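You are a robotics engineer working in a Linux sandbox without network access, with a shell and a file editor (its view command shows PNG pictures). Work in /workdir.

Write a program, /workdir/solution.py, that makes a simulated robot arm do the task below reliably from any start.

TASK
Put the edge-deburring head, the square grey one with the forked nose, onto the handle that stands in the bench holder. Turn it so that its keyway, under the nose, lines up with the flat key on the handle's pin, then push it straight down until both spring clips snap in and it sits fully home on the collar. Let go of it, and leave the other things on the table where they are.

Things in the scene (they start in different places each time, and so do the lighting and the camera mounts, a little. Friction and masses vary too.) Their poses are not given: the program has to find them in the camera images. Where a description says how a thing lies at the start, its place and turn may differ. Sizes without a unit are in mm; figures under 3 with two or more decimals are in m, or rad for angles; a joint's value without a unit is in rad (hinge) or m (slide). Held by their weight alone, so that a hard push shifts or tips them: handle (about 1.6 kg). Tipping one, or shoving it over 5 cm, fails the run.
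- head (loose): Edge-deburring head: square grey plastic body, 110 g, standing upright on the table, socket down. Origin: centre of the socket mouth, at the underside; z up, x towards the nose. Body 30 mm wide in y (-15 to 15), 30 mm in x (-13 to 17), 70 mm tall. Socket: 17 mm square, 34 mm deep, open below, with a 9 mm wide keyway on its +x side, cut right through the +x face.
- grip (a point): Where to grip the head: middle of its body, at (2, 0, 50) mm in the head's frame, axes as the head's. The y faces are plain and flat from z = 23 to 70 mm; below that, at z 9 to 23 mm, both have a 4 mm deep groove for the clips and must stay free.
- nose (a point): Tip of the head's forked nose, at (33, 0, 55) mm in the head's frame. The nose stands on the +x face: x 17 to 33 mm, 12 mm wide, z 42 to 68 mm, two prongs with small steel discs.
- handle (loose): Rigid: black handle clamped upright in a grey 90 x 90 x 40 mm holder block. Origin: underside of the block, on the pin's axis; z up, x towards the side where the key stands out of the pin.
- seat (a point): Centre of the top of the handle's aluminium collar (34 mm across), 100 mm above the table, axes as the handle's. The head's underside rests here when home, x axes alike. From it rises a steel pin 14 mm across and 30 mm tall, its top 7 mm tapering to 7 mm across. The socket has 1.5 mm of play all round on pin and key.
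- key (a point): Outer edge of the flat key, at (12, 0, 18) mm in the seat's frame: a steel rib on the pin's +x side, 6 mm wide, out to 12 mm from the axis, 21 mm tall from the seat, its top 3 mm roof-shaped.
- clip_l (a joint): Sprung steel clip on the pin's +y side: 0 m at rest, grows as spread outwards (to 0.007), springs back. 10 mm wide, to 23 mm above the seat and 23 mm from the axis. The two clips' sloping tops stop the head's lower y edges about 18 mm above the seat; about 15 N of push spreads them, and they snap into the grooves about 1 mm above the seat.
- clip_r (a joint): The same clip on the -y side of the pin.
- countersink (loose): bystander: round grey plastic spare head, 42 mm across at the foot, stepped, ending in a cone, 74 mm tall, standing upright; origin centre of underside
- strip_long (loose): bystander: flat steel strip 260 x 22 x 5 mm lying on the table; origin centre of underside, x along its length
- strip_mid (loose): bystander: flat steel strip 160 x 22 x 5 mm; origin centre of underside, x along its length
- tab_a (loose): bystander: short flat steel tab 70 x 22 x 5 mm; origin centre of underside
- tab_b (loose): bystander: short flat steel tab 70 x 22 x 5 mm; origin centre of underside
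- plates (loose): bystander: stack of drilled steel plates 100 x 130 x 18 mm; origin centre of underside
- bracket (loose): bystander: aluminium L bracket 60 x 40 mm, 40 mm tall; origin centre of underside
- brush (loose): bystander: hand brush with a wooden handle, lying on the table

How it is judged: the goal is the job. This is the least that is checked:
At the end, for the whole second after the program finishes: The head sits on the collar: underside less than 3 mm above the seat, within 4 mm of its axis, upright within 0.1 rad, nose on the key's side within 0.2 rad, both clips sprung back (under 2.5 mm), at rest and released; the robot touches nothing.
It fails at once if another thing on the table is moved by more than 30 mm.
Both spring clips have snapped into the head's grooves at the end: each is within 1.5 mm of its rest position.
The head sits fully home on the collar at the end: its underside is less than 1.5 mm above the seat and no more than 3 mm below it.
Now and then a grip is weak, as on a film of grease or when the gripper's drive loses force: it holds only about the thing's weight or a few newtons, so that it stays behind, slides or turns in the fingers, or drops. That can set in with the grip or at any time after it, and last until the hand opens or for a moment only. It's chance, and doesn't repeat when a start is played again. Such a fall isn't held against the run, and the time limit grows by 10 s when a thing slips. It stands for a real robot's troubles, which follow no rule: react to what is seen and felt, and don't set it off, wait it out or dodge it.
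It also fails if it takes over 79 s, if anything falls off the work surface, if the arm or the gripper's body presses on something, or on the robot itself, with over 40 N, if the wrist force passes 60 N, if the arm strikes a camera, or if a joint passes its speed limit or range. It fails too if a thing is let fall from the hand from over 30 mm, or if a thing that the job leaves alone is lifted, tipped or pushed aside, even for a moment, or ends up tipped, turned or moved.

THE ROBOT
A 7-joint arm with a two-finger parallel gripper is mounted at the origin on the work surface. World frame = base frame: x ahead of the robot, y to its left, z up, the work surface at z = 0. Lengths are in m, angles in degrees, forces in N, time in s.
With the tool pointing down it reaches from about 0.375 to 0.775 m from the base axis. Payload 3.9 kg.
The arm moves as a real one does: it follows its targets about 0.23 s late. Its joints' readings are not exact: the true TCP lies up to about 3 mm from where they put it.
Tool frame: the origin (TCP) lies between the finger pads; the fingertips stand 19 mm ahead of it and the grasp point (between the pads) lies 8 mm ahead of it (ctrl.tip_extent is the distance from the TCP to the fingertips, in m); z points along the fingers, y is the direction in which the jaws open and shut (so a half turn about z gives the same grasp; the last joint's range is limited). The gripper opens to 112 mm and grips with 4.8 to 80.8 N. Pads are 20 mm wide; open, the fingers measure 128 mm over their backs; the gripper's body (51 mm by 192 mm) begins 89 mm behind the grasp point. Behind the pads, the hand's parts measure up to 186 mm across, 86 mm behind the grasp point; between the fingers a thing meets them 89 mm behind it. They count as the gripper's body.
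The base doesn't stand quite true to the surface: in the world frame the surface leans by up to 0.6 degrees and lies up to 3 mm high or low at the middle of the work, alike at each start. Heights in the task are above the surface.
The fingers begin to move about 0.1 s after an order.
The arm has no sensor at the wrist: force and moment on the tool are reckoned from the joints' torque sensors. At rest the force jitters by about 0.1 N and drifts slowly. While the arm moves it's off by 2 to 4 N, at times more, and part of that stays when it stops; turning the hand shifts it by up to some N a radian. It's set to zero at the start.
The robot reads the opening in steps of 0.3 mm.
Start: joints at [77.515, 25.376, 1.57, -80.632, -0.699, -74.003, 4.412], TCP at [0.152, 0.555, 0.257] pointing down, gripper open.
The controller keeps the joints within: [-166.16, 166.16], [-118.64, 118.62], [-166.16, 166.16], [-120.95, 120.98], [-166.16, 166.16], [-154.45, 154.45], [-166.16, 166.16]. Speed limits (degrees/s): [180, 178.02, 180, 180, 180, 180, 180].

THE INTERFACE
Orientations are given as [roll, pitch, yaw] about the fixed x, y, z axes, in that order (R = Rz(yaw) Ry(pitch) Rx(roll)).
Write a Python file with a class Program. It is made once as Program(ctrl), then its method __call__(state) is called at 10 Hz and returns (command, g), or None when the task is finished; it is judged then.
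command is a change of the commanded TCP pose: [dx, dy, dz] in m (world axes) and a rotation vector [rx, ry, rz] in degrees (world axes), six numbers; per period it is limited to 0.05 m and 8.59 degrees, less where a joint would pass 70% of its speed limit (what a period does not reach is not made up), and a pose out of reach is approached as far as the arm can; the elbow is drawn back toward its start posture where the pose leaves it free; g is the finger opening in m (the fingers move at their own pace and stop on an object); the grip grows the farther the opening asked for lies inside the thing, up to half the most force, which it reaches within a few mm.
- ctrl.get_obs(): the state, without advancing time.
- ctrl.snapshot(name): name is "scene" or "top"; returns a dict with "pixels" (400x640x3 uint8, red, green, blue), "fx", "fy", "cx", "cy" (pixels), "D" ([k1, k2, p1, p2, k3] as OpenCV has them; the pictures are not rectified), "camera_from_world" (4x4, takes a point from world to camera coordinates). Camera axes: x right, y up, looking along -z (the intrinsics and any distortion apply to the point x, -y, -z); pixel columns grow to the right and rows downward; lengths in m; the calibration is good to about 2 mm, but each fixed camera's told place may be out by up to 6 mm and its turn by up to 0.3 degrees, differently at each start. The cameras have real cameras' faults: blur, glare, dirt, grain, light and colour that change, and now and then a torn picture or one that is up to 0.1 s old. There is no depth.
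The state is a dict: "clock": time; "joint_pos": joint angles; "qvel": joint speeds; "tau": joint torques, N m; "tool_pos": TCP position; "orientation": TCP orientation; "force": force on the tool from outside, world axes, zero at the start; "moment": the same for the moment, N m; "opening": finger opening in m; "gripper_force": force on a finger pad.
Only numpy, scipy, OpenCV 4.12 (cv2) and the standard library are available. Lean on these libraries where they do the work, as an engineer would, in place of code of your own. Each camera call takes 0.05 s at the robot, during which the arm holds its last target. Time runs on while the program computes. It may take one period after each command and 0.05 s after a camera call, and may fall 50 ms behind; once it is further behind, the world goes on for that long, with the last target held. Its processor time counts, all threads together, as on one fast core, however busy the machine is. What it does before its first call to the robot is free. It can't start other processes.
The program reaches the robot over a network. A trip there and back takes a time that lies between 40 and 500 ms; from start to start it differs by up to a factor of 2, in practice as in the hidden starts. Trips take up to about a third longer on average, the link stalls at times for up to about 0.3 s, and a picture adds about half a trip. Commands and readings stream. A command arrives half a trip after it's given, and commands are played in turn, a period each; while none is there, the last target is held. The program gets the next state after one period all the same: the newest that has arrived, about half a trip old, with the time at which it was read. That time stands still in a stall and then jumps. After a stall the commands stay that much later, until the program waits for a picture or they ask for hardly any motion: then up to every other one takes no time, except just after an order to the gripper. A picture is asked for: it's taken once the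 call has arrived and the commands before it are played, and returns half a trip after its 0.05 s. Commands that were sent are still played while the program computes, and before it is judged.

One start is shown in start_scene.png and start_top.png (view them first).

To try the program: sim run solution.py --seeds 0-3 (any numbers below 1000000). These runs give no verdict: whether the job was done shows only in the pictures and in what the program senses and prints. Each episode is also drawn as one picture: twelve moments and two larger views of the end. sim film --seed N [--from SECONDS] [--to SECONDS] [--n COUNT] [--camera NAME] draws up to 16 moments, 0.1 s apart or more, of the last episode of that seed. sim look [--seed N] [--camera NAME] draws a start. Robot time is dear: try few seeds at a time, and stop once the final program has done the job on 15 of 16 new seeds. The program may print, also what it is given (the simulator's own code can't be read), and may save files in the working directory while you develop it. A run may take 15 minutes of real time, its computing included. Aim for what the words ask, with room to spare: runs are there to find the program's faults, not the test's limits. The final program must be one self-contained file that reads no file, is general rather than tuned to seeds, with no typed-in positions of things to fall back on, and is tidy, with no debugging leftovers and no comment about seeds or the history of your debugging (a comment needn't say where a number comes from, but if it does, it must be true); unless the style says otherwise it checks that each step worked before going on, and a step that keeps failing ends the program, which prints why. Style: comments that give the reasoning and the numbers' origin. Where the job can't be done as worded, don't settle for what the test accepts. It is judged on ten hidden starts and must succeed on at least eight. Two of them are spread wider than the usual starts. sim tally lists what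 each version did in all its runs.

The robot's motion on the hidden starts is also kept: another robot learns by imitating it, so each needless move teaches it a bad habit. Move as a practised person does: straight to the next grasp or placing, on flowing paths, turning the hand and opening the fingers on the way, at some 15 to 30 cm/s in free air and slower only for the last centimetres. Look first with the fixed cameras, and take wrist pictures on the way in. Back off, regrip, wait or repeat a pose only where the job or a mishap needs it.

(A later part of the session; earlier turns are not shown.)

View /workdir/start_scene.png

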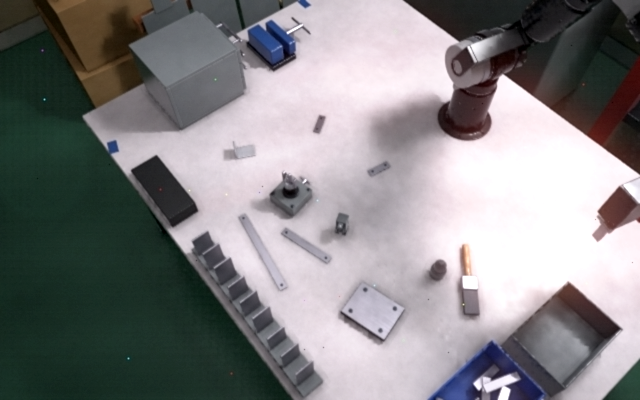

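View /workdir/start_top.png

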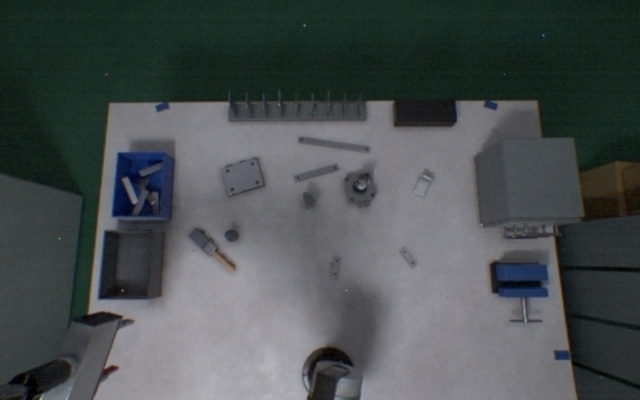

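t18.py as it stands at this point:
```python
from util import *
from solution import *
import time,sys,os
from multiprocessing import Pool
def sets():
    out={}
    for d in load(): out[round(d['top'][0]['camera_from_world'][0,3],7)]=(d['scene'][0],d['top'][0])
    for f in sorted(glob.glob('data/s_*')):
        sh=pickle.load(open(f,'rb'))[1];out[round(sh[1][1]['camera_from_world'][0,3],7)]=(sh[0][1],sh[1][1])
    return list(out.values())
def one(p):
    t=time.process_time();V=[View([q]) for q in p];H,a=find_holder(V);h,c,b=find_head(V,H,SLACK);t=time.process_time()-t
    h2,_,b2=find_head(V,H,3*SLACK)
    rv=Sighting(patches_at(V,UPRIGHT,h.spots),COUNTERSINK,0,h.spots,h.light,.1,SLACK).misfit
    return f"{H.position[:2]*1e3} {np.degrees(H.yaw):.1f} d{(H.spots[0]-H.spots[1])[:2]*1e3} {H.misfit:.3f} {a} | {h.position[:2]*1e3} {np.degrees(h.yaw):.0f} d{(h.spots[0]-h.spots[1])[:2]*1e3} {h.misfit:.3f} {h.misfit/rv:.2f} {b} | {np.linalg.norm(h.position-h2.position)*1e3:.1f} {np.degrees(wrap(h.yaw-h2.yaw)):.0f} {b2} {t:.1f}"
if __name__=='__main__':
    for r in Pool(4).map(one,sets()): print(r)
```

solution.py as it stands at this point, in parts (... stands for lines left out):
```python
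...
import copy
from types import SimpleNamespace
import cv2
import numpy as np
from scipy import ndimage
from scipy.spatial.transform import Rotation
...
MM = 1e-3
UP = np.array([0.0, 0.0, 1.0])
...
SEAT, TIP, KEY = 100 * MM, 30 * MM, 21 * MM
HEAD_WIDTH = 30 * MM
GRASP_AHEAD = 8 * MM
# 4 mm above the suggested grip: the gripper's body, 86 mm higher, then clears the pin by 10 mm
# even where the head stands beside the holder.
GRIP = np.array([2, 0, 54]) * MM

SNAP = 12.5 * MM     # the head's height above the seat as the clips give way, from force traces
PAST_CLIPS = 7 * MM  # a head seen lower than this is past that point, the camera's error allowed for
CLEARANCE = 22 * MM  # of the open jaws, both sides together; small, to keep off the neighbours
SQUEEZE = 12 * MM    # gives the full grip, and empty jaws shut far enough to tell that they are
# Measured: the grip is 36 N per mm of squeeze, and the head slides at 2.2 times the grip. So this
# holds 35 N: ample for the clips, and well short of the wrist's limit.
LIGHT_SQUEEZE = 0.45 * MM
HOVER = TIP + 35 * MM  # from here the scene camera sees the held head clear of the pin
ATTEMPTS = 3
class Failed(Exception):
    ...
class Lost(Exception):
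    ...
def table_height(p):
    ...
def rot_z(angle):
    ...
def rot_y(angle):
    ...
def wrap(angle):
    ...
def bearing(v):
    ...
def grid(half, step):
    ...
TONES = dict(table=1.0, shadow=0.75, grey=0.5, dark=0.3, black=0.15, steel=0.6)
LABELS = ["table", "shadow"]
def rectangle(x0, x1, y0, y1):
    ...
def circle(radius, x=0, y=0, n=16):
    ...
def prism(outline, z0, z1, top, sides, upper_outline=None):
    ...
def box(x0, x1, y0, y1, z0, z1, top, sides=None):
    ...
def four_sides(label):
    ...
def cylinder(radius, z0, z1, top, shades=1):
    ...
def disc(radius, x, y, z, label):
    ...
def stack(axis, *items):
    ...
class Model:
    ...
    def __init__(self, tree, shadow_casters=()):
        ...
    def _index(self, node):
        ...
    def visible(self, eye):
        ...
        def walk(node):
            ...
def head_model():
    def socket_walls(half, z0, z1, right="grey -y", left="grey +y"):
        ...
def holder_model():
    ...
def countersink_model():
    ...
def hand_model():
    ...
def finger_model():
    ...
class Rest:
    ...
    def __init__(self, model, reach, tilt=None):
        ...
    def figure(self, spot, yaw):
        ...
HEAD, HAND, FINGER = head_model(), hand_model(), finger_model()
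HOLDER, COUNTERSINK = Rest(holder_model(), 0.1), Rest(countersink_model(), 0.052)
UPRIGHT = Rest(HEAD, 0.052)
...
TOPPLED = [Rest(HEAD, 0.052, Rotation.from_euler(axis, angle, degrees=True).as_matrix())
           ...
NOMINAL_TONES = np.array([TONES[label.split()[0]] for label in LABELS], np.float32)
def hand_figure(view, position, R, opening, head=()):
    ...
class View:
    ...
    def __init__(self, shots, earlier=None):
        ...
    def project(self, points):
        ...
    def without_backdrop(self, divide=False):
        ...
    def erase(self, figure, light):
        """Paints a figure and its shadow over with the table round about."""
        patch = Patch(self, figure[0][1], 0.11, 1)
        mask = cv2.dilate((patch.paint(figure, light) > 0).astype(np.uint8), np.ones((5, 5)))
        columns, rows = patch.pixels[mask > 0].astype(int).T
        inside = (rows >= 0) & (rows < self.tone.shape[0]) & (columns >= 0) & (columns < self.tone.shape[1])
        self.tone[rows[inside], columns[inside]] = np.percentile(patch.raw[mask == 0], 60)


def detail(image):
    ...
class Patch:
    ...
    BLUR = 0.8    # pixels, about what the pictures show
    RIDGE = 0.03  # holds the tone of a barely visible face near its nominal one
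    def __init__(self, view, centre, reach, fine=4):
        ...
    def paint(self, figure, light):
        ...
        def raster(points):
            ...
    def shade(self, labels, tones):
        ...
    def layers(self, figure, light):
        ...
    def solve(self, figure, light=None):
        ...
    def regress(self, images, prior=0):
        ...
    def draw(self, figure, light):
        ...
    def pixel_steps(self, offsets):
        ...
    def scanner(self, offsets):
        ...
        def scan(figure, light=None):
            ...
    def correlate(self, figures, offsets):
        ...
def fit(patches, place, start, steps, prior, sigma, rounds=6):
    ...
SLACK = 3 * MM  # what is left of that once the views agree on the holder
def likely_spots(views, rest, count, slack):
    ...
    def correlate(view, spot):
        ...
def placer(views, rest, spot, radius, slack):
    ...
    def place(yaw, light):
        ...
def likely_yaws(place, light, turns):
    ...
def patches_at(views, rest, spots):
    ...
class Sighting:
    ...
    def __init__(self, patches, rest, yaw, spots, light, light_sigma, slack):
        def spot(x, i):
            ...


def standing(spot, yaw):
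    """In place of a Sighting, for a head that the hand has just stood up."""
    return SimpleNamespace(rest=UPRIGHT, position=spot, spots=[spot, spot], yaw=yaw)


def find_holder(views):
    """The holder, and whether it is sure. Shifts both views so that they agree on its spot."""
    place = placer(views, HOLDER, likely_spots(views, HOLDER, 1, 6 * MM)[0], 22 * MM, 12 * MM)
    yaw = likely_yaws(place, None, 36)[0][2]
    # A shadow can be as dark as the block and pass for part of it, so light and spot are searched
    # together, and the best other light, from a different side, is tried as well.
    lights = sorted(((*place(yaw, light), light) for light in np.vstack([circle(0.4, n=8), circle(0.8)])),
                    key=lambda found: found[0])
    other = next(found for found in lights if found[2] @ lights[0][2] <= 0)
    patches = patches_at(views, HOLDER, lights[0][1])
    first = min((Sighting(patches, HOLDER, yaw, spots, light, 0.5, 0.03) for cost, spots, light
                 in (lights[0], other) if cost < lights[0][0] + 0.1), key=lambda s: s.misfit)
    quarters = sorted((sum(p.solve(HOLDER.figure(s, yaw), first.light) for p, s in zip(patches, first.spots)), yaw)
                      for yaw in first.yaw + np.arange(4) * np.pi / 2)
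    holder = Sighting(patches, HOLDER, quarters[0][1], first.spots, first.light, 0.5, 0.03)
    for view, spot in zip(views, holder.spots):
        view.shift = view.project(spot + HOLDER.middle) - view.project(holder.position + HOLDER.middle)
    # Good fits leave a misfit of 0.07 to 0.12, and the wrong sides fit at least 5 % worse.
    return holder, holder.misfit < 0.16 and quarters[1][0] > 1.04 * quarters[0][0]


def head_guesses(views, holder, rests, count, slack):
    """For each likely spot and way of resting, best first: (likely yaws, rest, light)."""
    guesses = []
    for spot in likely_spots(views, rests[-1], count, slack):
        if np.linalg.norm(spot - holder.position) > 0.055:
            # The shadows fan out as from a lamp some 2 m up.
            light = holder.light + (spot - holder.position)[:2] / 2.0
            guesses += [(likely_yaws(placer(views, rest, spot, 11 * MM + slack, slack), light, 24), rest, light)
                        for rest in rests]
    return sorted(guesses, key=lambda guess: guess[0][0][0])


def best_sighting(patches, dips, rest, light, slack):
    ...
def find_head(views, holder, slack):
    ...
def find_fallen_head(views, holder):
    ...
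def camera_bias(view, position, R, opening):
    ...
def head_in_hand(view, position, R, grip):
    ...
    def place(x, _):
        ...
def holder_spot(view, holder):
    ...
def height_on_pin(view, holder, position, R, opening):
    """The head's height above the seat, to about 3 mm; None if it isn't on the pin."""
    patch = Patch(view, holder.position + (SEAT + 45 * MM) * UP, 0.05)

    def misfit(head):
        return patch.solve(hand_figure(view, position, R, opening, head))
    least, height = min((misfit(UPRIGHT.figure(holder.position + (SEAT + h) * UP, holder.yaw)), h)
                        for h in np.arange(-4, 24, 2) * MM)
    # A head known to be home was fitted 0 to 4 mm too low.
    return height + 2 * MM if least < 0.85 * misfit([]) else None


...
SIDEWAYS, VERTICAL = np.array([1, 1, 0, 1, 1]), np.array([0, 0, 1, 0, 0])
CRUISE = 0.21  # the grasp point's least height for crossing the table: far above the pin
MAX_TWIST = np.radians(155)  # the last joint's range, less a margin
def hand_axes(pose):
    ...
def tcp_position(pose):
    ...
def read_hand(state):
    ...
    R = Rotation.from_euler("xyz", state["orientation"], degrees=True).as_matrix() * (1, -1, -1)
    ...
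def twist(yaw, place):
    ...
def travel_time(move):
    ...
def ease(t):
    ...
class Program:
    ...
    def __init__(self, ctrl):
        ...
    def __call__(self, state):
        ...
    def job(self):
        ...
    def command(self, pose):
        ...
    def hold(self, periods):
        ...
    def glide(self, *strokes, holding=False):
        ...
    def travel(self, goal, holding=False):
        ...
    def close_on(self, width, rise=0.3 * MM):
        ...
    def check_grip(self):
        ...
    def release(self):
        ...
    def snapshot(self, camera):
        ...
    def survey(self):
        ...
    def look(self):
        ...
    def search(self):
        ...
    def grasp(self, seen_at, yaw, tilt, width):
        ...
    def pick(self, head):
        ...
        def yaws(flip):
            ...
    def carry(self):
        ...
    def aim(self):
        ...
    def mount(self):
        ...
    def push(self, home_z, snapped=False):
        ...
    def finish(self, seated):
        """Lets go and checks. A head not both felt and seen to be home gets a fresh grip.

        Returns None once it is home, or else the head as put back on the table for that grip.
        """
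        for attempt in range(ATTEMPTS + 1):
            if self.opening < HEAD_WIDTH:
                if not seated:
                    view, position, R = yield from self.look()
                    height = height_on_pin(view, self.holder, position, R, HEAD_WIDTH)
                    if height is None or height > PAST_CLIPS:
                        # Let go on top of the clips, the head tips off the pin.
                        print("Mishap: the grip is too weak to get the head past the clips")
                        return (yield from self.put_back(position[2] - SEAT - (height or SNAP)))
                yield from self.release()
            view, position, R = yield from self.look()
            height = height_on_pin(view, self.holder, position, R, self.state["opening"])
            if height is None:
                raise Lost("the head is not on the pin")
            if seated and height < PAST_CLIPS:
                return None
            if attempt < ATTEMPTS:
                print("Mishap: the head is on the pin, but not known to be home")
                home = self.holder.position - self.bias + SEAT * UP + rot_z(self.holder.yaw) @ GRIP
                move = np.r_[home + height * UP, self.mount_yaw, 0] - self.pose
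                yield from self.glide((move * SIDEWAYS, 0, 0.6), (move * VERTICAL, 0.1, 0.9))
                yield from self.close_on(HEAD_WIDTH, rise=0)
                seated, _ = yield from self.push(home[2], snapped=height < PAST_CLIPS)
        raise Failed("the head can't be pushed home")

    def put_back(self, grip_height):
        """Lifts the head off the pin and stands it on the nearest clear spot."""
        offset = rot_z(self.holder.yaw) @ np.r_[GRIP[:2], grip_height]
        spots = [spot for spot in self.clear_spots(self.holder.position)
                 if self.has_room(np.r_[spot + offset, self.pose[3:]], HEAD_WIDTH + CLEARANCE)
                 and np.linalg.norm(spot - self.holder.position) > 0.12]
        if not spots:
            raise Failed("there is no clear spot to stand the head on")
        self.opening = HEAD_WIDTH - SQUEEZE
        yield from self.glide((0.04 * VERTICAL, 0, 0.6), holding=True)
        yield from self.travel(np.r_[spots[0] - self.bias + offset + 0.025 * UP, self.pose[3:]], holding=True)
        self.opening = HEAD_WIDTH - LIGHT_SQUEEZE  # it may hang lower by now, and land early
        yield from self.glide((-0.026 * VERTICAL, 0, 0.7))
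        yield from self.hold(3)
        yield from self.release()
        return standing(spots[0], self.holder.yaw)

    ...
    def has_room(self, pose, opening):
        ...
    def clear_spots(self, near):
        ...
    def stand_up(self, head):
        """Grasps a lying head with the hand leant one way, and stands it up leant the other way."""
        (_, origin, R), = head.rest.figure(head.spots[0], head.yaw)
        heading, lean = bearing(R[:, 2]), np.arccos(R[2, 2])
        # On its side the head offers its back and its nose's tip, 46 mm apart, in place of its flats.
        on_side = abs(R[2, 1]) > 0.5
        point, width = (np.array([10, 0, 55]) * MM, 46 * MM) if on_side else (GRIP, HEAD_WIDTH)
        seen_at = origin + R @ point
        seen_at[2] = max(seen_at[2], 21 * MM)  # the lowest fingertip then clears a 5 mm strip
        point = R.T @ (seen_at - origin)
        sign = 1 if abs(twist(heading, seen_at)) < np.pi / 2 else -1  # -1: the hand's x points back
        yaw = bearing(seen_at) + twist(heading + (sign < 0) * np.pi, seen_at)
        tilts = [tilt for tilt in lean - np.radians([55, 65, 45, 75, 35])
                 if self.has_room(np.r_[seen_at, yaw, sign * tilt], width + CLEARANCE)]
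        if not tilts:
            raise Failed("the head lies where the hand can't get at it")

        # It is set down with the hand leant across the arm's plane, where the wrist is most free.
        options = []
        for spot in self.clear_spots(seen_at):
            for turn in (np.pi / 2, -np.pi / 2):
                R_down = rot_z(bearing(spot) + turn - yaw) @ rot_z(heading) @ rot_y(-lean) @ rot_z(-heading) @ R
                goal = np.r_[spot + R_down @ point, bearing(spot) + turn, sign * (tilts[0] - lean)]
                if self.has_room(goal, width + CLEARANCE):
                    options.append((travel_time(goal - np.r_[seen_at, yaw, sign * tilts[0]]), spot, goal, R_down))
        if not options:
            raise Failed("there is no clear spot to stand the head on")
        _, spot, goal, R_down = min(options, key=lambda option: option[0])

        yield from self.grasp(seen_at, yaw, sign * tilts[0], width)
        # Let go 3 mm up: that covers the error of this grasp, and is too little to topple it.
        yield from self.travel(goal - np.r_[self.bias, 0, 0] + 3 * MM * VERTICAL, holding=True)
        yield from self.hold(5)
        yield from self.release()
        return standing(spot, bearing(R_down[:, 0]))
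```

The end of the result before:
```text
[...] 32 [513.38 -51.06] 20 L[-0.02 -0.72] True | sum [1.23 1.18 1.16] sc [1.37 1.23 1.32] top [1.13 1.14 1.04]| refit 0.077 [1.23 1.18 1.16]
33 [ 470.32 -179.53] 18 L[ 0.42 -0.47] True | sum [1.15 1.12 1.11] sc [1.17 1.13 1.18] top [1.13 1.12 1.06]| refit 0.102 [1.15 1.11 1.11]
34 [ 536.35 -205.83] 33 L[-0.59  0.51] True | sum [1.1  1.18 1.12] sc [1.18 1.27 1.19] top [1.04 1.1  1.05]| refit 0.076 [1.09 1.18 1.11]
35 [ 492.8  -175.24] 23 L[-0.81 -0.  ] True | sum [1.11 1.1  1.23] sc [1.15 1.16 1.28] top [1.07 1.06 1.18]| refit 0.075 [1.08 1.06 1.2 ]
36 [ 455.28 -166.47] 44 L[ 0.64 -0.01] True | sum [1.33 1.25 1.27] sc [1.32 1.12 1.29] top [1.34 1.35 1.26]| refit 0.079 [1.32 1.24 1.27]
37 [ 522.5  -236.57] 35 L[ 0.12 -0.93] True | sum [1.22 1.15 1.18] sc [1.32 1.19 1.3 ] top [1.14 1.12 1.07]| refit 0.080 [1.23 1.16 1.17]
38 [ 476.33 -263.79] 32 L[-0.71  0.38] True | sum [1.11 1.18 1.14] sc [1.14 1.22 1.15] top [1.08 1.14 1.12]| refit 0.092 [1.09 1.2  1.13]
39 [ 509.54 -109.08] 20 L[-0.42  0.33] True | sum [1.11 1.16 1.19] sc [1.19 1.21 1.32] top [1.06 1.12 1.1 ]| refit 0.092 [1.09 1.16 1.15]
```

```bash
cd /workdir && cat > t20.py <<'E'
from t18 import *
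S=sets();rows=[]
for i in (4,7,22,26):
    p=S[i];V=[View([q]) for q in p];H,a=find_holder(V);V=[View([q]) for q in p]
    yaw=H.yaw if abs(H.yaw)<1.5 else H.yaw+np.pi
    P=patches_at(V,HOLDER,H.spots);row=[]
    for pt,s in zip(P,H.spots):
        ims=[pt.raw]
        for k in (0,2):
            f=HOLDER.figure(s,yaw+k*np.pi/2);pt.solve(f,H.light)
            ims.append(pt.shade(pt.paint(f,H.light),pt.tones))
        row+=[cv2.resize(np.clip(im*200,0,255).astype(np.uint8),(300,300),interpolation=cv2.INTER_CUBIC) for im in ims]
    rows.append(np.hstack(row))
cv2.imwrite('pics/fit.png',np.vstack(rows))
E
export OPENBLAS_NUM_THREADS=1; python t20.py
```

View /workdir/pics/fit.png

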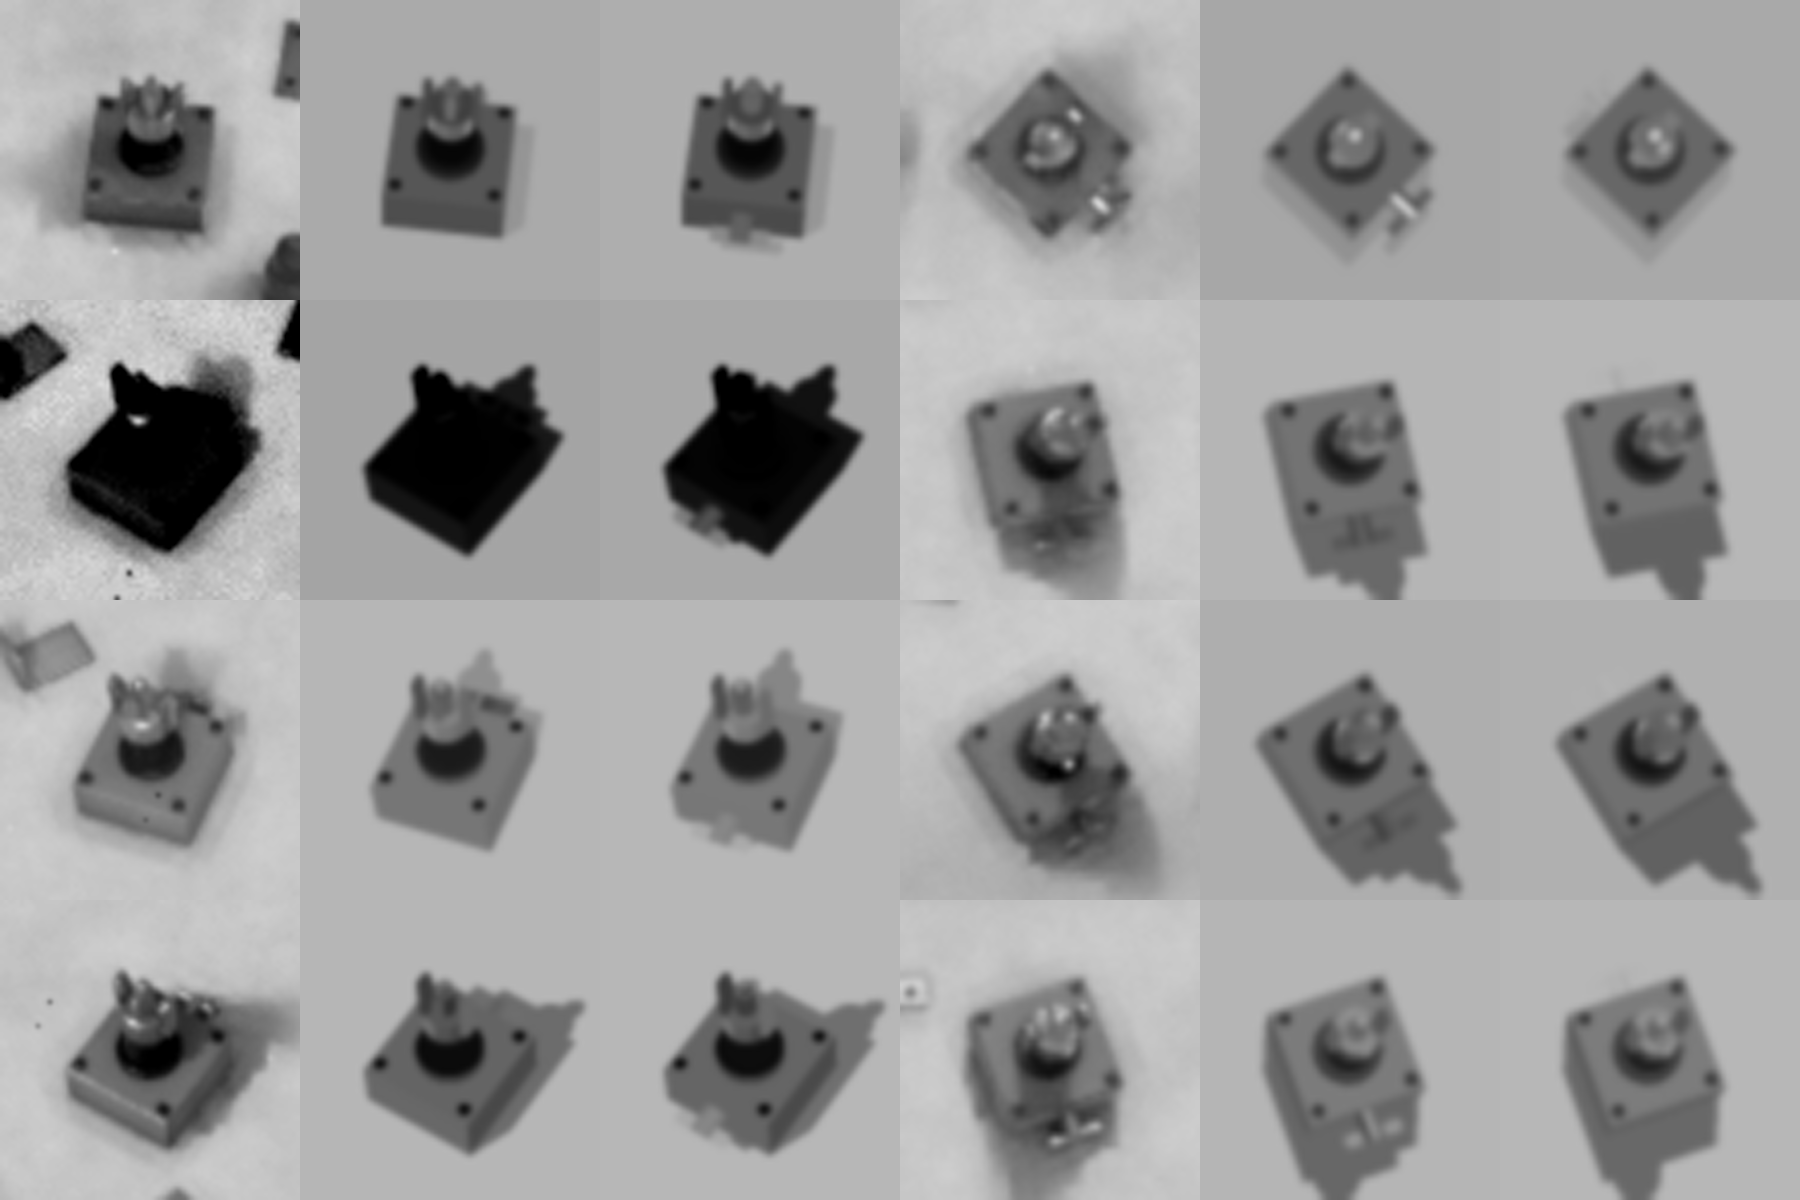

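```bash
cd /workdir && cat > t21.py <<'E'
from t18 import *
def one(p):
    V=[View([q]) for q in p];H,a=find_holder(V)
    V=[View([q]) for q in p]
    yaw=H.yaw if abs(H.yaw)<1.5 else H.yaw+np.pi
    return V[1],H.spots[1],yaw
if __name__=='__main__':
    R=Pool(4).map(one,sets());pickle.dump(R,open('data/tops.pk','wb'))
E
cat > t22.py <<'E'
from t18 import *
R=pickle.load(open('data/tops.pk','rb'))
pts=np.array([[x,y,25] for x in range(-66,-55,2) for y in range(-20,21,2)])*MM
for s1,s2 in((.7,1.5),(.8,2.5)):
  out=[]
  for v,s,yaw in R:
    f=cv2.GaussianBlur(v.tone,(0,0),s1)-cv2.GaussianBlur(v.tone,(0,0),s2)
    e=[]
    for k in range(4):
        at=v.project(s+pts@rot_z(yaw+k*np.pi/2).T).astype(np.float32)[None]
        e.append(cv2.remap(f,at,None,cv2.INTER_LINEAR).std())
    out.append(e[0]/max(e[1:]));
    if s1==.7: print(len(out)-1,np.array(e)*100,e[0]/np.array(e[1:]))
  print(np.sort(out))
E
export OPENBLAS_NUM_THREADS=1; python t21.py; python t22.py
```

```text
0 [5.17 0.34 0.5  0.23] [15.14 10.42 22.22]
1 [4.48 1.11 0.7  0.55] [4.01 6.39 8.13]
2 [2.19 1.21 0.43 0.85] [1.81 5.11 2.59]
3 [2.03 0.45 0.65 0.41] [4.53 3.12 4.93]
4 [4.15 0.38 0.43 0.6 ] [10.87  9.56  6.87]
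5 [1.6  1.   1.24 1.38] [1.59 1.29 1.15]
6 [5.94 0.58 0.69 0.46] [10.26  8.55 12.8 ]
7 [1.9  1.2  0.53 0.74] [1.58 3.55 2.58]
8 [3.85 1.03 0.2  0.48] [ 3.73 19.02  7.95]
9 [6.19 1.03 0.47 0.46] [ 6.03 13.29 13.51]
10 [2.   0.93 1.6  0.44] [2.14 1.25 4.51]
11 [1.06 0.39 0.4  0.37] [2.72 2.66 2.86]
12 [6.41 0.51 0.38 0.16] [12.51 16.9  41.3 ]
13 [6.34 0.84 0.74 0.51] [ 7.55  8.54 12.45]
14 [1.77 0.97 0.36 0.6 ] [1.82 4.85 2.96]
15 [4.18 0.82 0.95 1.16] [5.1  4.41 3.59]
16 [3.45 0.79 1.16 1.49] [4.35 2.98 2.32]
17 [7.47 0.57 0.6  0.63] [13.13 12.49 11.92]
18 [1.57 0.55 0.86 0.6 ] [2.85 1.82 2.61]
19 [5.14 0.36 0.35 0.79] [14.27 14.78  6.49]
20 [4.53 0.73 0.44 2.83] [ 6.18 10.28  1.6 ]
21 [2.86 0.76 0.71 0.94] [3.77 4.05 3.06]
22 [1.51 1.41 0.66 0.93] [1.07 2.29 1.63]
23 [3.98 2.4  0.41 0.61] [1.66 9.79 6.53]
24 [2.91 0.55 0.53 0.95] [5.32 5.47 3.06]
25 [3.71 1.05 2.86 0.6 ] [3.52 1.3  6.22]
26 [4.44 0.8  0.62 2.42] [5.58 7.13 1.84]
27 [2.82 0.83 0.73 0.82] [3.42 3.85 3.45]
28 [4.3  0.49 0.79 0.84] [8.77 5.43 5.15]
29 [2.68 1.57 0.48 0.57] [1.71 5.61 4.73]
30 [2.61 3.56 0.63 0.7 ] [0.73 4.13 3.71]
31 [5.99 0.72 0.9  0.49] [ 8.29  6.67 12.11]
32 [4.07 1.17 0.48 0.36] [ 3.48  8.46 11.16]
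33 [3.98 1.12 1.17 0.42] [3.55 3.39 9.45]
34 [3.85 1.04 0.37 0.25] [ 3.7  10.3  15.09]
35 [4.09 0.71 0.41 2.47] [5.76 9.87 1.66]
36 [3.52 2.53 2.36 0.34] [ 1.39  1.49 10.22]
37 [2.97 1.05 0.27 0.47] [ 2.83 11.02  6.38]
38 [2.06 1.   0.25 0.4 ] [2.05 8.25 5.14]
39 [2.54 0.19 0.3  0.98] [13.2  8.5  2.6]
[ 0.73  1.07  1.15  1.25  1.3   1.39  1.58  1.6   1.66  1.66  1.71  1.81  1.82  1.82  1.84  2.05  2.32  2.6   2.66  2.83  3.06  3.06  3.12  3.39  3.42  3.48  3.59  3.7   3.73  4.01  5.15  6.03  6.49
  6.67  6.87  7.55  8.55 10.42 11.92 12.51]
[ 0.62  0.77  0.87  0.96  0.99  1.11  1.11  1.12  1.19  1.33  1.47  1.49  1.51  1.51  1.52  1.7   2.15  2.22  2.3   2.33  2.34  2.41  2.46  2.89  2.93  3.13  3.32  3.49  3.54  4.01  4.36  4.67  5.29
  5.84  6.99  7.22  8.13  9.57 10.29 12.86]
```

```bash
cd /workdir && python - <<'E'
s=open('solution.py').read()
old=s[s.index("    quarters = sorted((sum(p.solve(HOLDER"):s.index("    holder = Sighting(patches, HOLDER, quarters")]
new='''
    def doubt(yaw):
        # A drawing can hide a screw that isn't there by giving it the table's tone, so its
        # texture counts too. The power weighs the two cues by their scatter, 1 to 15.
        misfit = sum(p.solve(HOLDER.figure(s, yaw), first.light) for p, s in zip(patches, first.spots))
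        return misfit / screw_texture(views[1], first.spots[1], yaw) ** (1 / 15)
    quarters = sorted((doubt(yaw), yaw) for yaw in first.yaw + np.arange(4) * np.pi / 2)
'''
s=s.replace(old,new)
s=s.replace('''def find_holder(views):''','''def screw_texture(view, spot, yaw):
    """The fine detail, mostly glints, where the holder's T-screw would be."""
    points = np.array([(x, y, 25) for x in range(-66, -55, 2) for y in range(-20, 21, 2)]) * MM
    at = view.project(spot + points @ rot_z(yaw).T).astype(np.float32)
    fine = cv2.GaussianBlur(view.tone, (0, 0), 0.7) - cv2.GaussianBlur(view.tone, (0, 0), 1.5)
    return cv2.remap(fine, at[None], None, cv2.INTER_LINEAR).std() + 1e-3


def find_holder(views):''')
s=s.replace("and the wrong sides fit at least 5 % worse.","and the wrong sides score at least 8 % worse.")
open('solution.py','w').write(s)
E
sed 's/    return holder, holder.misfit < 0.16 and quarters\[1\]\[0\] > 1.04 \* quarters\[0\]\[0\]/    return holder, round(quarters[1][0]\/quarters[0][0],3)/' solution.py > sol_x.py
sed 's/from solution/from sol_x/' t18.py > t18x.py; export OPENBLAS_NUM_THREADS=1; python t18x.py | cut -d'|' -f1; cat inj_b.py; cat util.py; ls -t data | head -20
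```

```text
[ 483.94 -200.88] 9.1 d[-12.45  -0.51] 0.091 1.301 
[505.69 -67.53] 11.8 d[-5.89 10.45] 0.086 1.282 
[ 562.09 -264.08] 30.7 d[3.2  5.05] 0.071 1.23 
[609.46 -86.44] 11.9 d[2.52 1.56] 0.079 1.197 
[483.32 -35.34] 43.7 d[ 9.87 -3.63] 0.091 1.141 
[634.5 -68.1] 23.0 d[9.18 3.47] 0.111 1.172 
[525.89 -74.82] 19.0 d[ 2.21 -4.61] 0.094 1.286 
[ 588.97 -225.84] 17.3 d[-4.67  4.88] 0.075 1.13 
[555.68 -64.41] 38.4 d[5.61 0.86] 0.085 1.216 
[ 662.97 -141.87] 37.3 d[-6.33  6.09] 0.081 1.278 
[671.29 -77.5 ] 13.8 d[4.74 7.86] 0.088 1.187 
[ 404.31 -278.74] 10.1 d[ 3.44 -3.28] 0.075 1.167 
[ 477.88 -178.83] 14.9 d[ 5.17 -2.59] 0.085 1.3 
[665.29 -69.13] 18.6 d[-5.85 -1.58] 0.081 1.34 
[ 483.06 -238.2 ] 40.9 d[4.44 4.68] 0.095 1.097 
[ 660.31 -145.46] 10.6 d[-0.45  3.24] 0.072 1.245 
[ 567.9 -106.1] 22.4 d[ 7.18 15.49] 0.086 1.242 
[ 591.1  -116.17] 22.6 d[14.67 -5.07] 0.077 1.354 
[ 509.54 -196.83] 11.7 d[2.14 5.41] 0.072 1.256 
[441.89 -80.11] 11.2 d[-8.19 -3.94] 0.082 1.343 
[ 533.31 -173.62] 12.6 d[-3.62  9.77] 0.075 1.308 
[ 702.58 -100.1 ] 12.1 d[-4.13 -3.77] 0.084 1.187 
[ 639.79 -198.18] 33.3 d[-4.28  9.58] 0.078 1.1 
[ 437.06 -118.83] 27.3 d[ 5.05 -8.47] 0.073 1.266 
[ 413.33 -114.44] 22.5 d[ 0.01 -0.67] 0.087 1.206 
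[ 581.88 -223.83] 35.0 d[13.14  8.5 ] 0.076 1.274 
[617.21 -82.62] 20.5 d[ 2.06 10.53] 0.074 1.207 
[ 490.06 -155.85] 28.3 d[0.21 0.59] 0.090 1.214 
[ 617.62 -106.5 ] 10.3 d[0.96 4.28] 0.080 1.228 
[436.75 -66.78] 18.5 d[ 6.62 -2.27] 0.080 1.201 
[ 632.28 -325.19] 26.6 d[-6.11 -3.99] 0.074 1.252 
[ 497.29 -192.35] 31.5 d[4.69 1.83] 0.081 1.297 
[513.38 -51.06] 20.5 d[ -5.71 -13.33] 0.077 1.34 
[ 470.32 -179.53] 18.0 d[-2.11  2.07] 0.102 1.219 
[ 536.35 -205.83] 33.1 d[3.91 0.12] 0.076 1.197 
[ 492.8  -175.24] 23.4 d[-0.58 10.54] 0.075 1.238 
[ 455.28 -166.47] 43.8 d[ 0.52 -6.28] 0.079 1.287 
[ 522.5  -236.57] 34.6 d[-1.31  4.34] 0.081 1.296 
[ 476.33 -263.79] 32.4 d[ -8.74 -14.9 ] 0.092 1.16 
[ 509.54 -109.08] 19.9 d[5.13 4.84] 0.092 1.259 

_Dev = Program
class Program(_Dev):
    _n = 0
    def aim(s):
        if s._n == 0 and MODE == 'hover':      # drop from the hover
            s._n = 1
            yield from s.hold(6)
            for _ in range(3): yield np.zeros(6), 0.04
        home = yield from super().aim()
        if s._n == 0 and MODE == 'miss':
            s._n = 1; home = home + [0.0, 0.009, 0, 0, 0]
        if s._n == 0 and MODE == 'taper':
            s._n = 1; home = home + [0.003, -0.0025, 0, 0, 0]
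        return home
    def pick(s, head):
        if s._n == 0 and MODE == 'low':        # head hangs 12 mm low
            s._n = 1
            head.spots = [head.spots[0] + 0.012 * UP] * 2
            yield from super().pick(head); s.grip = GRIP
        elif s._n == 0 and MODE == 'turned':   # head pitched in the hand
            s._n = 1
            g = s.grasp; s.grasp = lambda p, y, t, w: g(p, y, 0.25, w)
            yield from super().pick(head); s.grasp = g
        else:
            yield from super().pick(head)
    def push(s, z, *a, **k):
        global LIGHT_SQUEEZE
        if s._n == 0 and MODE in ('slide', 'late'):
            s._n = 1; g = super().push(z, *a, **k)
            try:
                while True:
                    h = read_hand(s.state)[0][2] - z
                    if MODE == 'slide' or h < 0.0125: LIGHT_SQUEEZE = 0.04 * MM
                    yield next(g)
            except StopIteration as e:
                LIGHT_SQUEEZE = .45 * MM
                return e.value
        return (yield from super().push(z, *a, **k))
import pickle,glob,cv2,numpy as np
def load(): return [pickle.load(open(f,'rb')) for f in sorted(glob.glob('data/g_*.pkl'))]
def proj(s,P):
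    P=np.atleast_2d(P);T=s['camera_from_world'];c=(P@T[:3,:3].T+T[:3,3])*[1,-1,-1]
    K=np.array([[s['fx'],0,s['cx']],[0,s['fy'],s['cy']],[0,0,1]])
    return cv2.projectPoints(c,np.zeros(3),np.zeros(3),K,s['D'])[0][:,0]
def back(s,uv,z):
    K=np.array([[s['fx'],0,s['cx']],[0,s['fy'],s['cy']],[0,0,1]])
    n=cv2.undistortPoints(np.array([[uv]],float),K,s['D'])[0,0]
    T=np.linalg.inv(s['camera_from_world']);d=T[:3,:3]@[n[0],-n[1],-1];o=T[:3,3]
    return o+d*(z-o[2])/d[2]
def crop(im,uv,r,k):
    c=cv2.getRectSubPix(im.astype(np.float32),(2*r,2*r),(float(round(uv[0]))+.5,float(round(uv[1]))+.5))
    c=c/np.percentile(c,95)*235
    return np.clip(cv2.resize(c,None,fx=k,fy=k,interpolation=cv2.INTER_CUBIC),0,255).astype(np.uint8)[:,:,::-1]
hold=[(383,229),(347,225),(408,207),(353,199),(338,232),(342,190),(347,215),(396,211),(337,211),(365,180),(346,172),(406,260)]
head=[(264,200),(216,247),(234,212),(279,197),(241,207),(327,217),(310,215),(222,207),(294,228),(304,213),(260,210),(296,201)]
def show(patches,size=200):
    o=[]
    for p in patches:
        for a in (p.seen,p.basis@p.tones,p.error*2+.5):
            o.append(cv2.resize(np.clip(a.reshape(p.n,p.n)*235,0,255).astype(np.uint8),(size,size),interpolation=cv2.INTER_CUBIC))
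    return np.hstack(o)
def show(patches,size=200):
    o=[]
    for p in patches:
        for a in (p.seen*2+.2,(p.seen-p.error)*2+.2,p.error*2+.5):
            o.append(cv2.resize(np.clip(a.reshape(p.n,p.n)*235,0,255).astype(np.uint8),(size,size),interpolation=cv2.INTER_CUBIC))
    return np.hstack(o)
def tile(o,c):
    o=o+[o[0]*0]*(-len(o)%c)
    return np.vstack([np.hstack(o[i:i+c]) for i in range(0,len(o),c)])
np.set_printoptions(suppress=True,precision=2,linewidth=200)
tops.pk
s_1799225131656856.pkl
s_1799225038000005.pkl
s_1799225038081136.pkl
s_1799224884986899.pkl
s_1799224884944926.pkl
s_1799224884999534.pkl
s_1799224848968531.pkl
s_1799224788417897.pkl
s_1799224745591631.pkl
s_1799224732979818.pkl
s_1799224732985103.pkl
s_1799224728494864.pkl
s_1799224708795887.pkl
s_1799224708839419.pkl
s_1799224708989475.pkl
s_1799224708780175.pkl
s_1799224639474379.pkl
s_1799224639294507.pkl
s_1799224639360951.pkl
```

```bash
cd /workdir && cat > t23.py <<'E'
from t18 import *
rows=[]
for f in sorted(glob.glob('data/s_*')):
    log,sh,ex=pickle.load(open(f,'rb'))
    c=[(n,p,st) for n,p,st in sh[2:] if n=='scene' and .028<st['opening']<.032 and read_hand(st)[0][2]<.165]
    if not c: continue
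    V=[View([sh[0][1]]),View([sh[1][1]])];H,_=find_holder(V);h,_,_=find_head(V,H,SLACK)
    for v,s in zip(V,h.spots): v.erase(UPRIGHT.figure(s,h.yaw),h.light)
    for n,p,st in c:
        v=View([p],V[0]);pos,R=read_hand(st);b,m=camera_bias(v,pos,R,st['opening']);pos=pos+b
        P=Patch(v,H.position+(SEAT+45*MM)*UP,.05)
        hs=np.arange(-4,24,2);ms=np.array([P.solve(hand_figure(v,pos,R,HEAD_WIDTH,UPRIGHT.figure(H.position+(SEAT+k*MM)*UP,H.yaw))) for k in hs])
        print(f,(pos-H.position)*1e3,hs[ms.argmin()],ms*100,P.solve(hand_figure(v,pos,R,HEAD_WIDTH,[])))
        ims=[P.raw]
        for k in (0,6,14):
            fg=hand_figure(v,pos,R,HEAD_WIDTH,UPRIGHT.figure(H.position+(SEAT+k*MM)*UP,H.yaw));P.solve(fg);L=P.paint(fg,None)
            ims.append(P.shade(L,P.tones[:2])*P.backdrop+P.shade(L,np.r_[0,0,P.tones[2:]]))
        rows.append(np.hstack([cv2.resize(np.clip(im*230,0,255).astype(np.uint8),(320,320),interpolation=cv2.INTER_CUBIC) for im in ims]))
cv2.imwrite('pics/fit.png',np.vstack(rows))
E
export OPENBLAS_NUM_THREADS=1; python t23.py
```

View /workdir/pics/fit.png

```text
data/s_1799225038000005.pkl [  2.81   0.03 153.29] 6 [13.25 13.   12.77 12.52 12.32 12.21 12.34 12.45 12.6  12.78 12.93 13.08 13.24 13.41] 0.16673616814003547
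data/s_1799225038081136.pkl [  2.66   0.88 150.17] 6 [8.36 8.11 7.87 7.6  7.33 7.16 7.33 7.55 7.89 8.11 8.28 8.36 8.35 8.28] 0.10894747047452226
```

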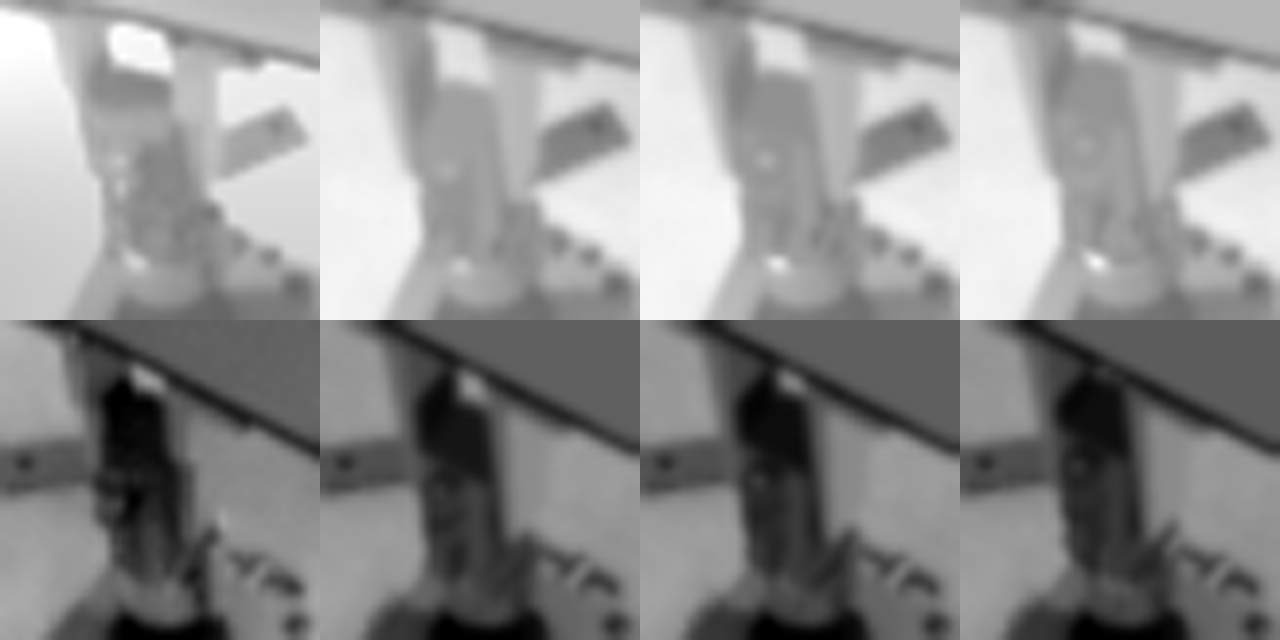

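```bash
cd /workdir && python - <<'E'
s=open('solution.py').read()
def r(a,b):
    global s
    assert s.count(a)==1,a
    s=s.replace(a,b)
r('''SNAP = 12.5 * MM     # the head's height above the seat as the clips give way, from force traces
PAST_CLIPS = 7 * MM  # a head seen lower than this is past that point, the camera's error allowed for
''','''SNAP = 12.5 * MM     # the head's height above the seat as the clips give way, from force traces
PAST_CLIPS = 5 * MM  # pictures put a head that is home at -2 to 2 mm, and one on the clips at 8
''')
r("position[2] - SEAT - (height or SNAP)","position[2] - SEAT - SNAP")
r('''"""The head's height above the seat, to about 3 mm; None if it isn't on the pin."""''','''"""The head's height above the seat, to a few mm; None if it isn't on the pin."""''')
r('''        # A drawing can hide a screw that isn't there by giving it the table's tone, so its
        # texture counts too. The power weighs the two cues by their scatter, 1 to 15.''','''        # A drawing can hide a screw that isn't there by giving it the table's tone, so the top
        # view's texture counts too. It scatters far more than the misfit, hence the small power.''')
r('''        columns, rows = patch.pixels[mask > 0].astype(int).T
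        inside = (rows >= 0) & (rows < self.tone.shape[0]) & (columns >= 0) & (columns < self.tone.shape[1])
        self.tone[rows[inside], columns[inside]] = np.percentile(patch.raw[mask == 0], 60)''','''        last = np.array(self.tone.shape[::-1]) - 1
        columns, rows = np.clip(patch.pixels[mask > 0].astype(int), 0, last).T
        self.tone[rows, columns] = np.percentile(patch.raw[mask == 0], 60)''')
r('''                R_down = rot_z(bearing(spot) + turn - yaw) @ rot_z(heading) @ rot_y(-lean) @ rot_z(-heading) @ R
''','''                R_down = rot_z(bearing(spot) + turn - yaw) @ righted
''')
r('''        options = []
''','''        righted = rot_z(heading) @ rot_y(-lean) @ rot_z(-heading) @ R
        start, options = np.r_[seen_at, yaw, sign * tilts[0]], []
''')
r("travel_time(goal - np.r_[seen_at, yaw, sign * tilts[0]])","travel_time(goal - start)")
r('''            guesses += [(likely_yaws(placer(views, rest, spot, 11 * MM + slack, slack), light, 24), rest, light)
                        for rest in rests]''','''            for rest in rests:
                place = placer(views, rest, spot, 11 * MM + slack, slack)
                guesses.append((likely_yaws(place, light, 24), rest, light))''')
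open('solution.py','w').write(s)
E
awk 'length>108{print FILENAME": "FNR": "length}' solution.py; python -m pyflakes solution.py 2>&1|head
(cat solution.py dev_tail.py inj_b.py; echo "MODE='late'") > inj.py; sim run inj.py --seeds 39,1 2>&1 | tail -70
```

```text
solution.py: 1051: 110
seed 39: ran (30.58 s, 2.92 s of it while the program computed)
  peaks (forces smoothed over 0.04 s; joint_speed as a share of its limit): {'wrist_N': 18.33, 'joint_speed': 0.18}
  printed:
    0.8 find_holder <[ 509.54 -109.08] yaw 19.9 d [5.13 4.84] m 0.092 rest 1> True
    0.8 find_head <[420.55 223.83] yaw 69.0 d [2.89 0.5 ] m 0.061 rest 0> <[530.69 292.82] yaw -7.0 d [ 0.85 -0.17] m 0.063 rest 2> True
    6.7 camera_bias [ 1.17 -0.42  0.  ] 0.076
    11.8 camera_bias [-0.49 -1.21  0.  ] 0.091
    11.8 head_in_hand [-0.52  0.34  0.  ] 0.001
    21.1 push False [  0.25   0.14 -14.52] [-0.31 -0.13  4.34] took 8.3
    22.0 camera_bias [ 0.54 -1.09  0.  ] 0.089
    22.0 height_on_pin 0.000
    24.1 camera_bias [ 0.7  -1.13  0.  ] 0.076
    24.1 height_on_pin 0.000
    24.1 Mishap: the head is on the pin, but not known to be home
    27.0 push True [ 0.32 -0.05  0.76] [-2.36 -1.54 12.63] took 0.8
    29.0 camera_bias [ 0.71 -0.89  0.  ] 0.074
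    29.0 height_on_pin 0.000
    29.0 The head is home.
    29.0 data/s_1799225531461490.pkl weak [8.3] [26.1] 2
seed 1: ran (30.42 s, 2.31 s of it while the program computed)
  peaks (forces smoothed over 0.04 s; joint_speed as a share of its limit): {'wrist_N': 19.12, 'joint_speed': 0.2}
  printed:
    0.8 find_holder <[483.33 -35.29] yaw 43.7 d [ 9.84 -3.78] m 0.091 rest 1> True
    0.8 find_head <[581.04 283.65] yaw 83.0 d [-0.37 -0.72] m 0.115 rest 0> <[465.42 103.25] yaw 8.2 d [-1.78 -1.77] m 0.091 rest 2> True
    6.4 camera_bias [-2.13  2.37  0.  ] 0.115
    11.5 camera_bias [-1.29  3.94  0.  ] 0.079
    11.5 head_in_hand [ 0.35  1.9  -0.04] 0.001
    21.0 push False [  0.14   0.32 -14.43] [-0.47 -1.08  2.79] took 8.5
    22.0 camera_bias [-1.59  3.9   0.  ] 0.079
    22.0 height_on_pin 0.000
    24.1 camera_bias [-1.49  4.32  0.  ] 0.067
    24.1 height_on_pin 0.000
    24.1 Mishap: the head is on the pin, but not known to be home
    26.9 push True [0.42 0.81 0.71] [-2.03  2.1  15.11] took 0.7
    28.9 camera_bias [-1.38  4.1   0.  ] 0.061
    28.9 height_on_pin 0.002
    28.9 The head is home.
    28.9 data/s_1799225531464225.pkl weak [] [] 0
seed 1 drawn, picture: /workdir/pics/film_78_1.png
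seed 39 drawn, picture: /workdir/pics/film_78_39.png
2 run
```

```bash
cd /workdir && sed -n 1049,1054p solution.py; python - <<'E'
s=open('solution.py').read()
a='''        yield from self.travel(np.r_[spots[0] - self.bias + offset + 0.025 * UP, self.pose[3:]], holding=True)
'''
assert a in s
s=s.replace(a,'''        above = spots[0] - self.bias + offset + 0.025 * UP
        yield from self.travel(np.r_[above, self.pose[3:]], holding=True)
''')
open('solution.py','w').write(s)
E
md5sum solution.py; cat ends.py; sim run solution.py --seeds 100-103
```

```text
        self.opening = HEAD_WIDTH - SQUEEZE
        yield from self.glide((0.04 * VERTICAL, 0, 0.6), holding=True)
        yield from self.travel(np.r_[spots[0] - self.bias + offset + 0.025 * UP, self.pose[3:]], holding=True)
        self.opening = HEAD_WIDTH - LIGHT_SQUEEZE  # it may hang lower by now, and land early
        yield from self.glide((-0.026 * VERTICAL, 0, 0.7))
        yield from self.hold(3)
a23fc8f3f6894638ec2057bd9d7f3cb4  solution.py
from util import *
from solution import *
import sys
o=[]
for f in sorted(glob.glob('data/s_*'))[-int(sys.argv[1]):]:
    log,shots,info=pickle.load(open(f,'rb'))
    n,p,st=shots[-1];c=np.ascontiguousarray(crop(p['pixels'],proj(p,st['tool_pos']-[0,0,.095])[0],30,6))
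    cv2.putText(c,f[-10:-4],(3,15),0,.5,(0,0,255));o.append(c)
cv2.imwrite('pics/fit.png',tile(o,4))
seed 100: ran (20.36 s, 1.97 s of it while the program computed)
  peaks (forces smoothed over 0.04 s; joint_speed as a share of its limit): {'wrist_N': 27.75, 'joint_speed': 0.17}
  printed:
    The head is home.
seed 101: ran (20.46 s, 2.23 s of it while the program computed)
  peaks (forces smoothed over 0.04 s; joint_speed as a share of its limit): {'wrist_N': 33.13, 'joint_speed': 0.39}
  printed:
    The head is home.
seed 102: ran (19.72 s, 2.33 s of it while the program computed)
  peaks (forces smoothed over 0.04 s; joint_speed as a share of its limit): {'wrist_N': 26.6, 'joint_speed': 0.15}
  printed:
    The head is home.
seed 103: ran (21.92 s, 1.85 s of it while the program computed)
  peaks (forces smoothed over 0.04 s; joint_speed as a share of its limit): {'wrist_N': 29.38, 'joint_speed': 0.28}
  printed:
    The head is home.
seed 100 drawn, picture: /workdir/pics/film_82_100.png
seed 101 drawn, picture: /workdir/pics/film_82_101.png
seed 102 drawn, picture: /workdir/pics/film_82_102.png
seed 103 drawn, picture: /workdir/pics/film_82_103.png
4 run
```

View /workdir/pics/film_82_101.png

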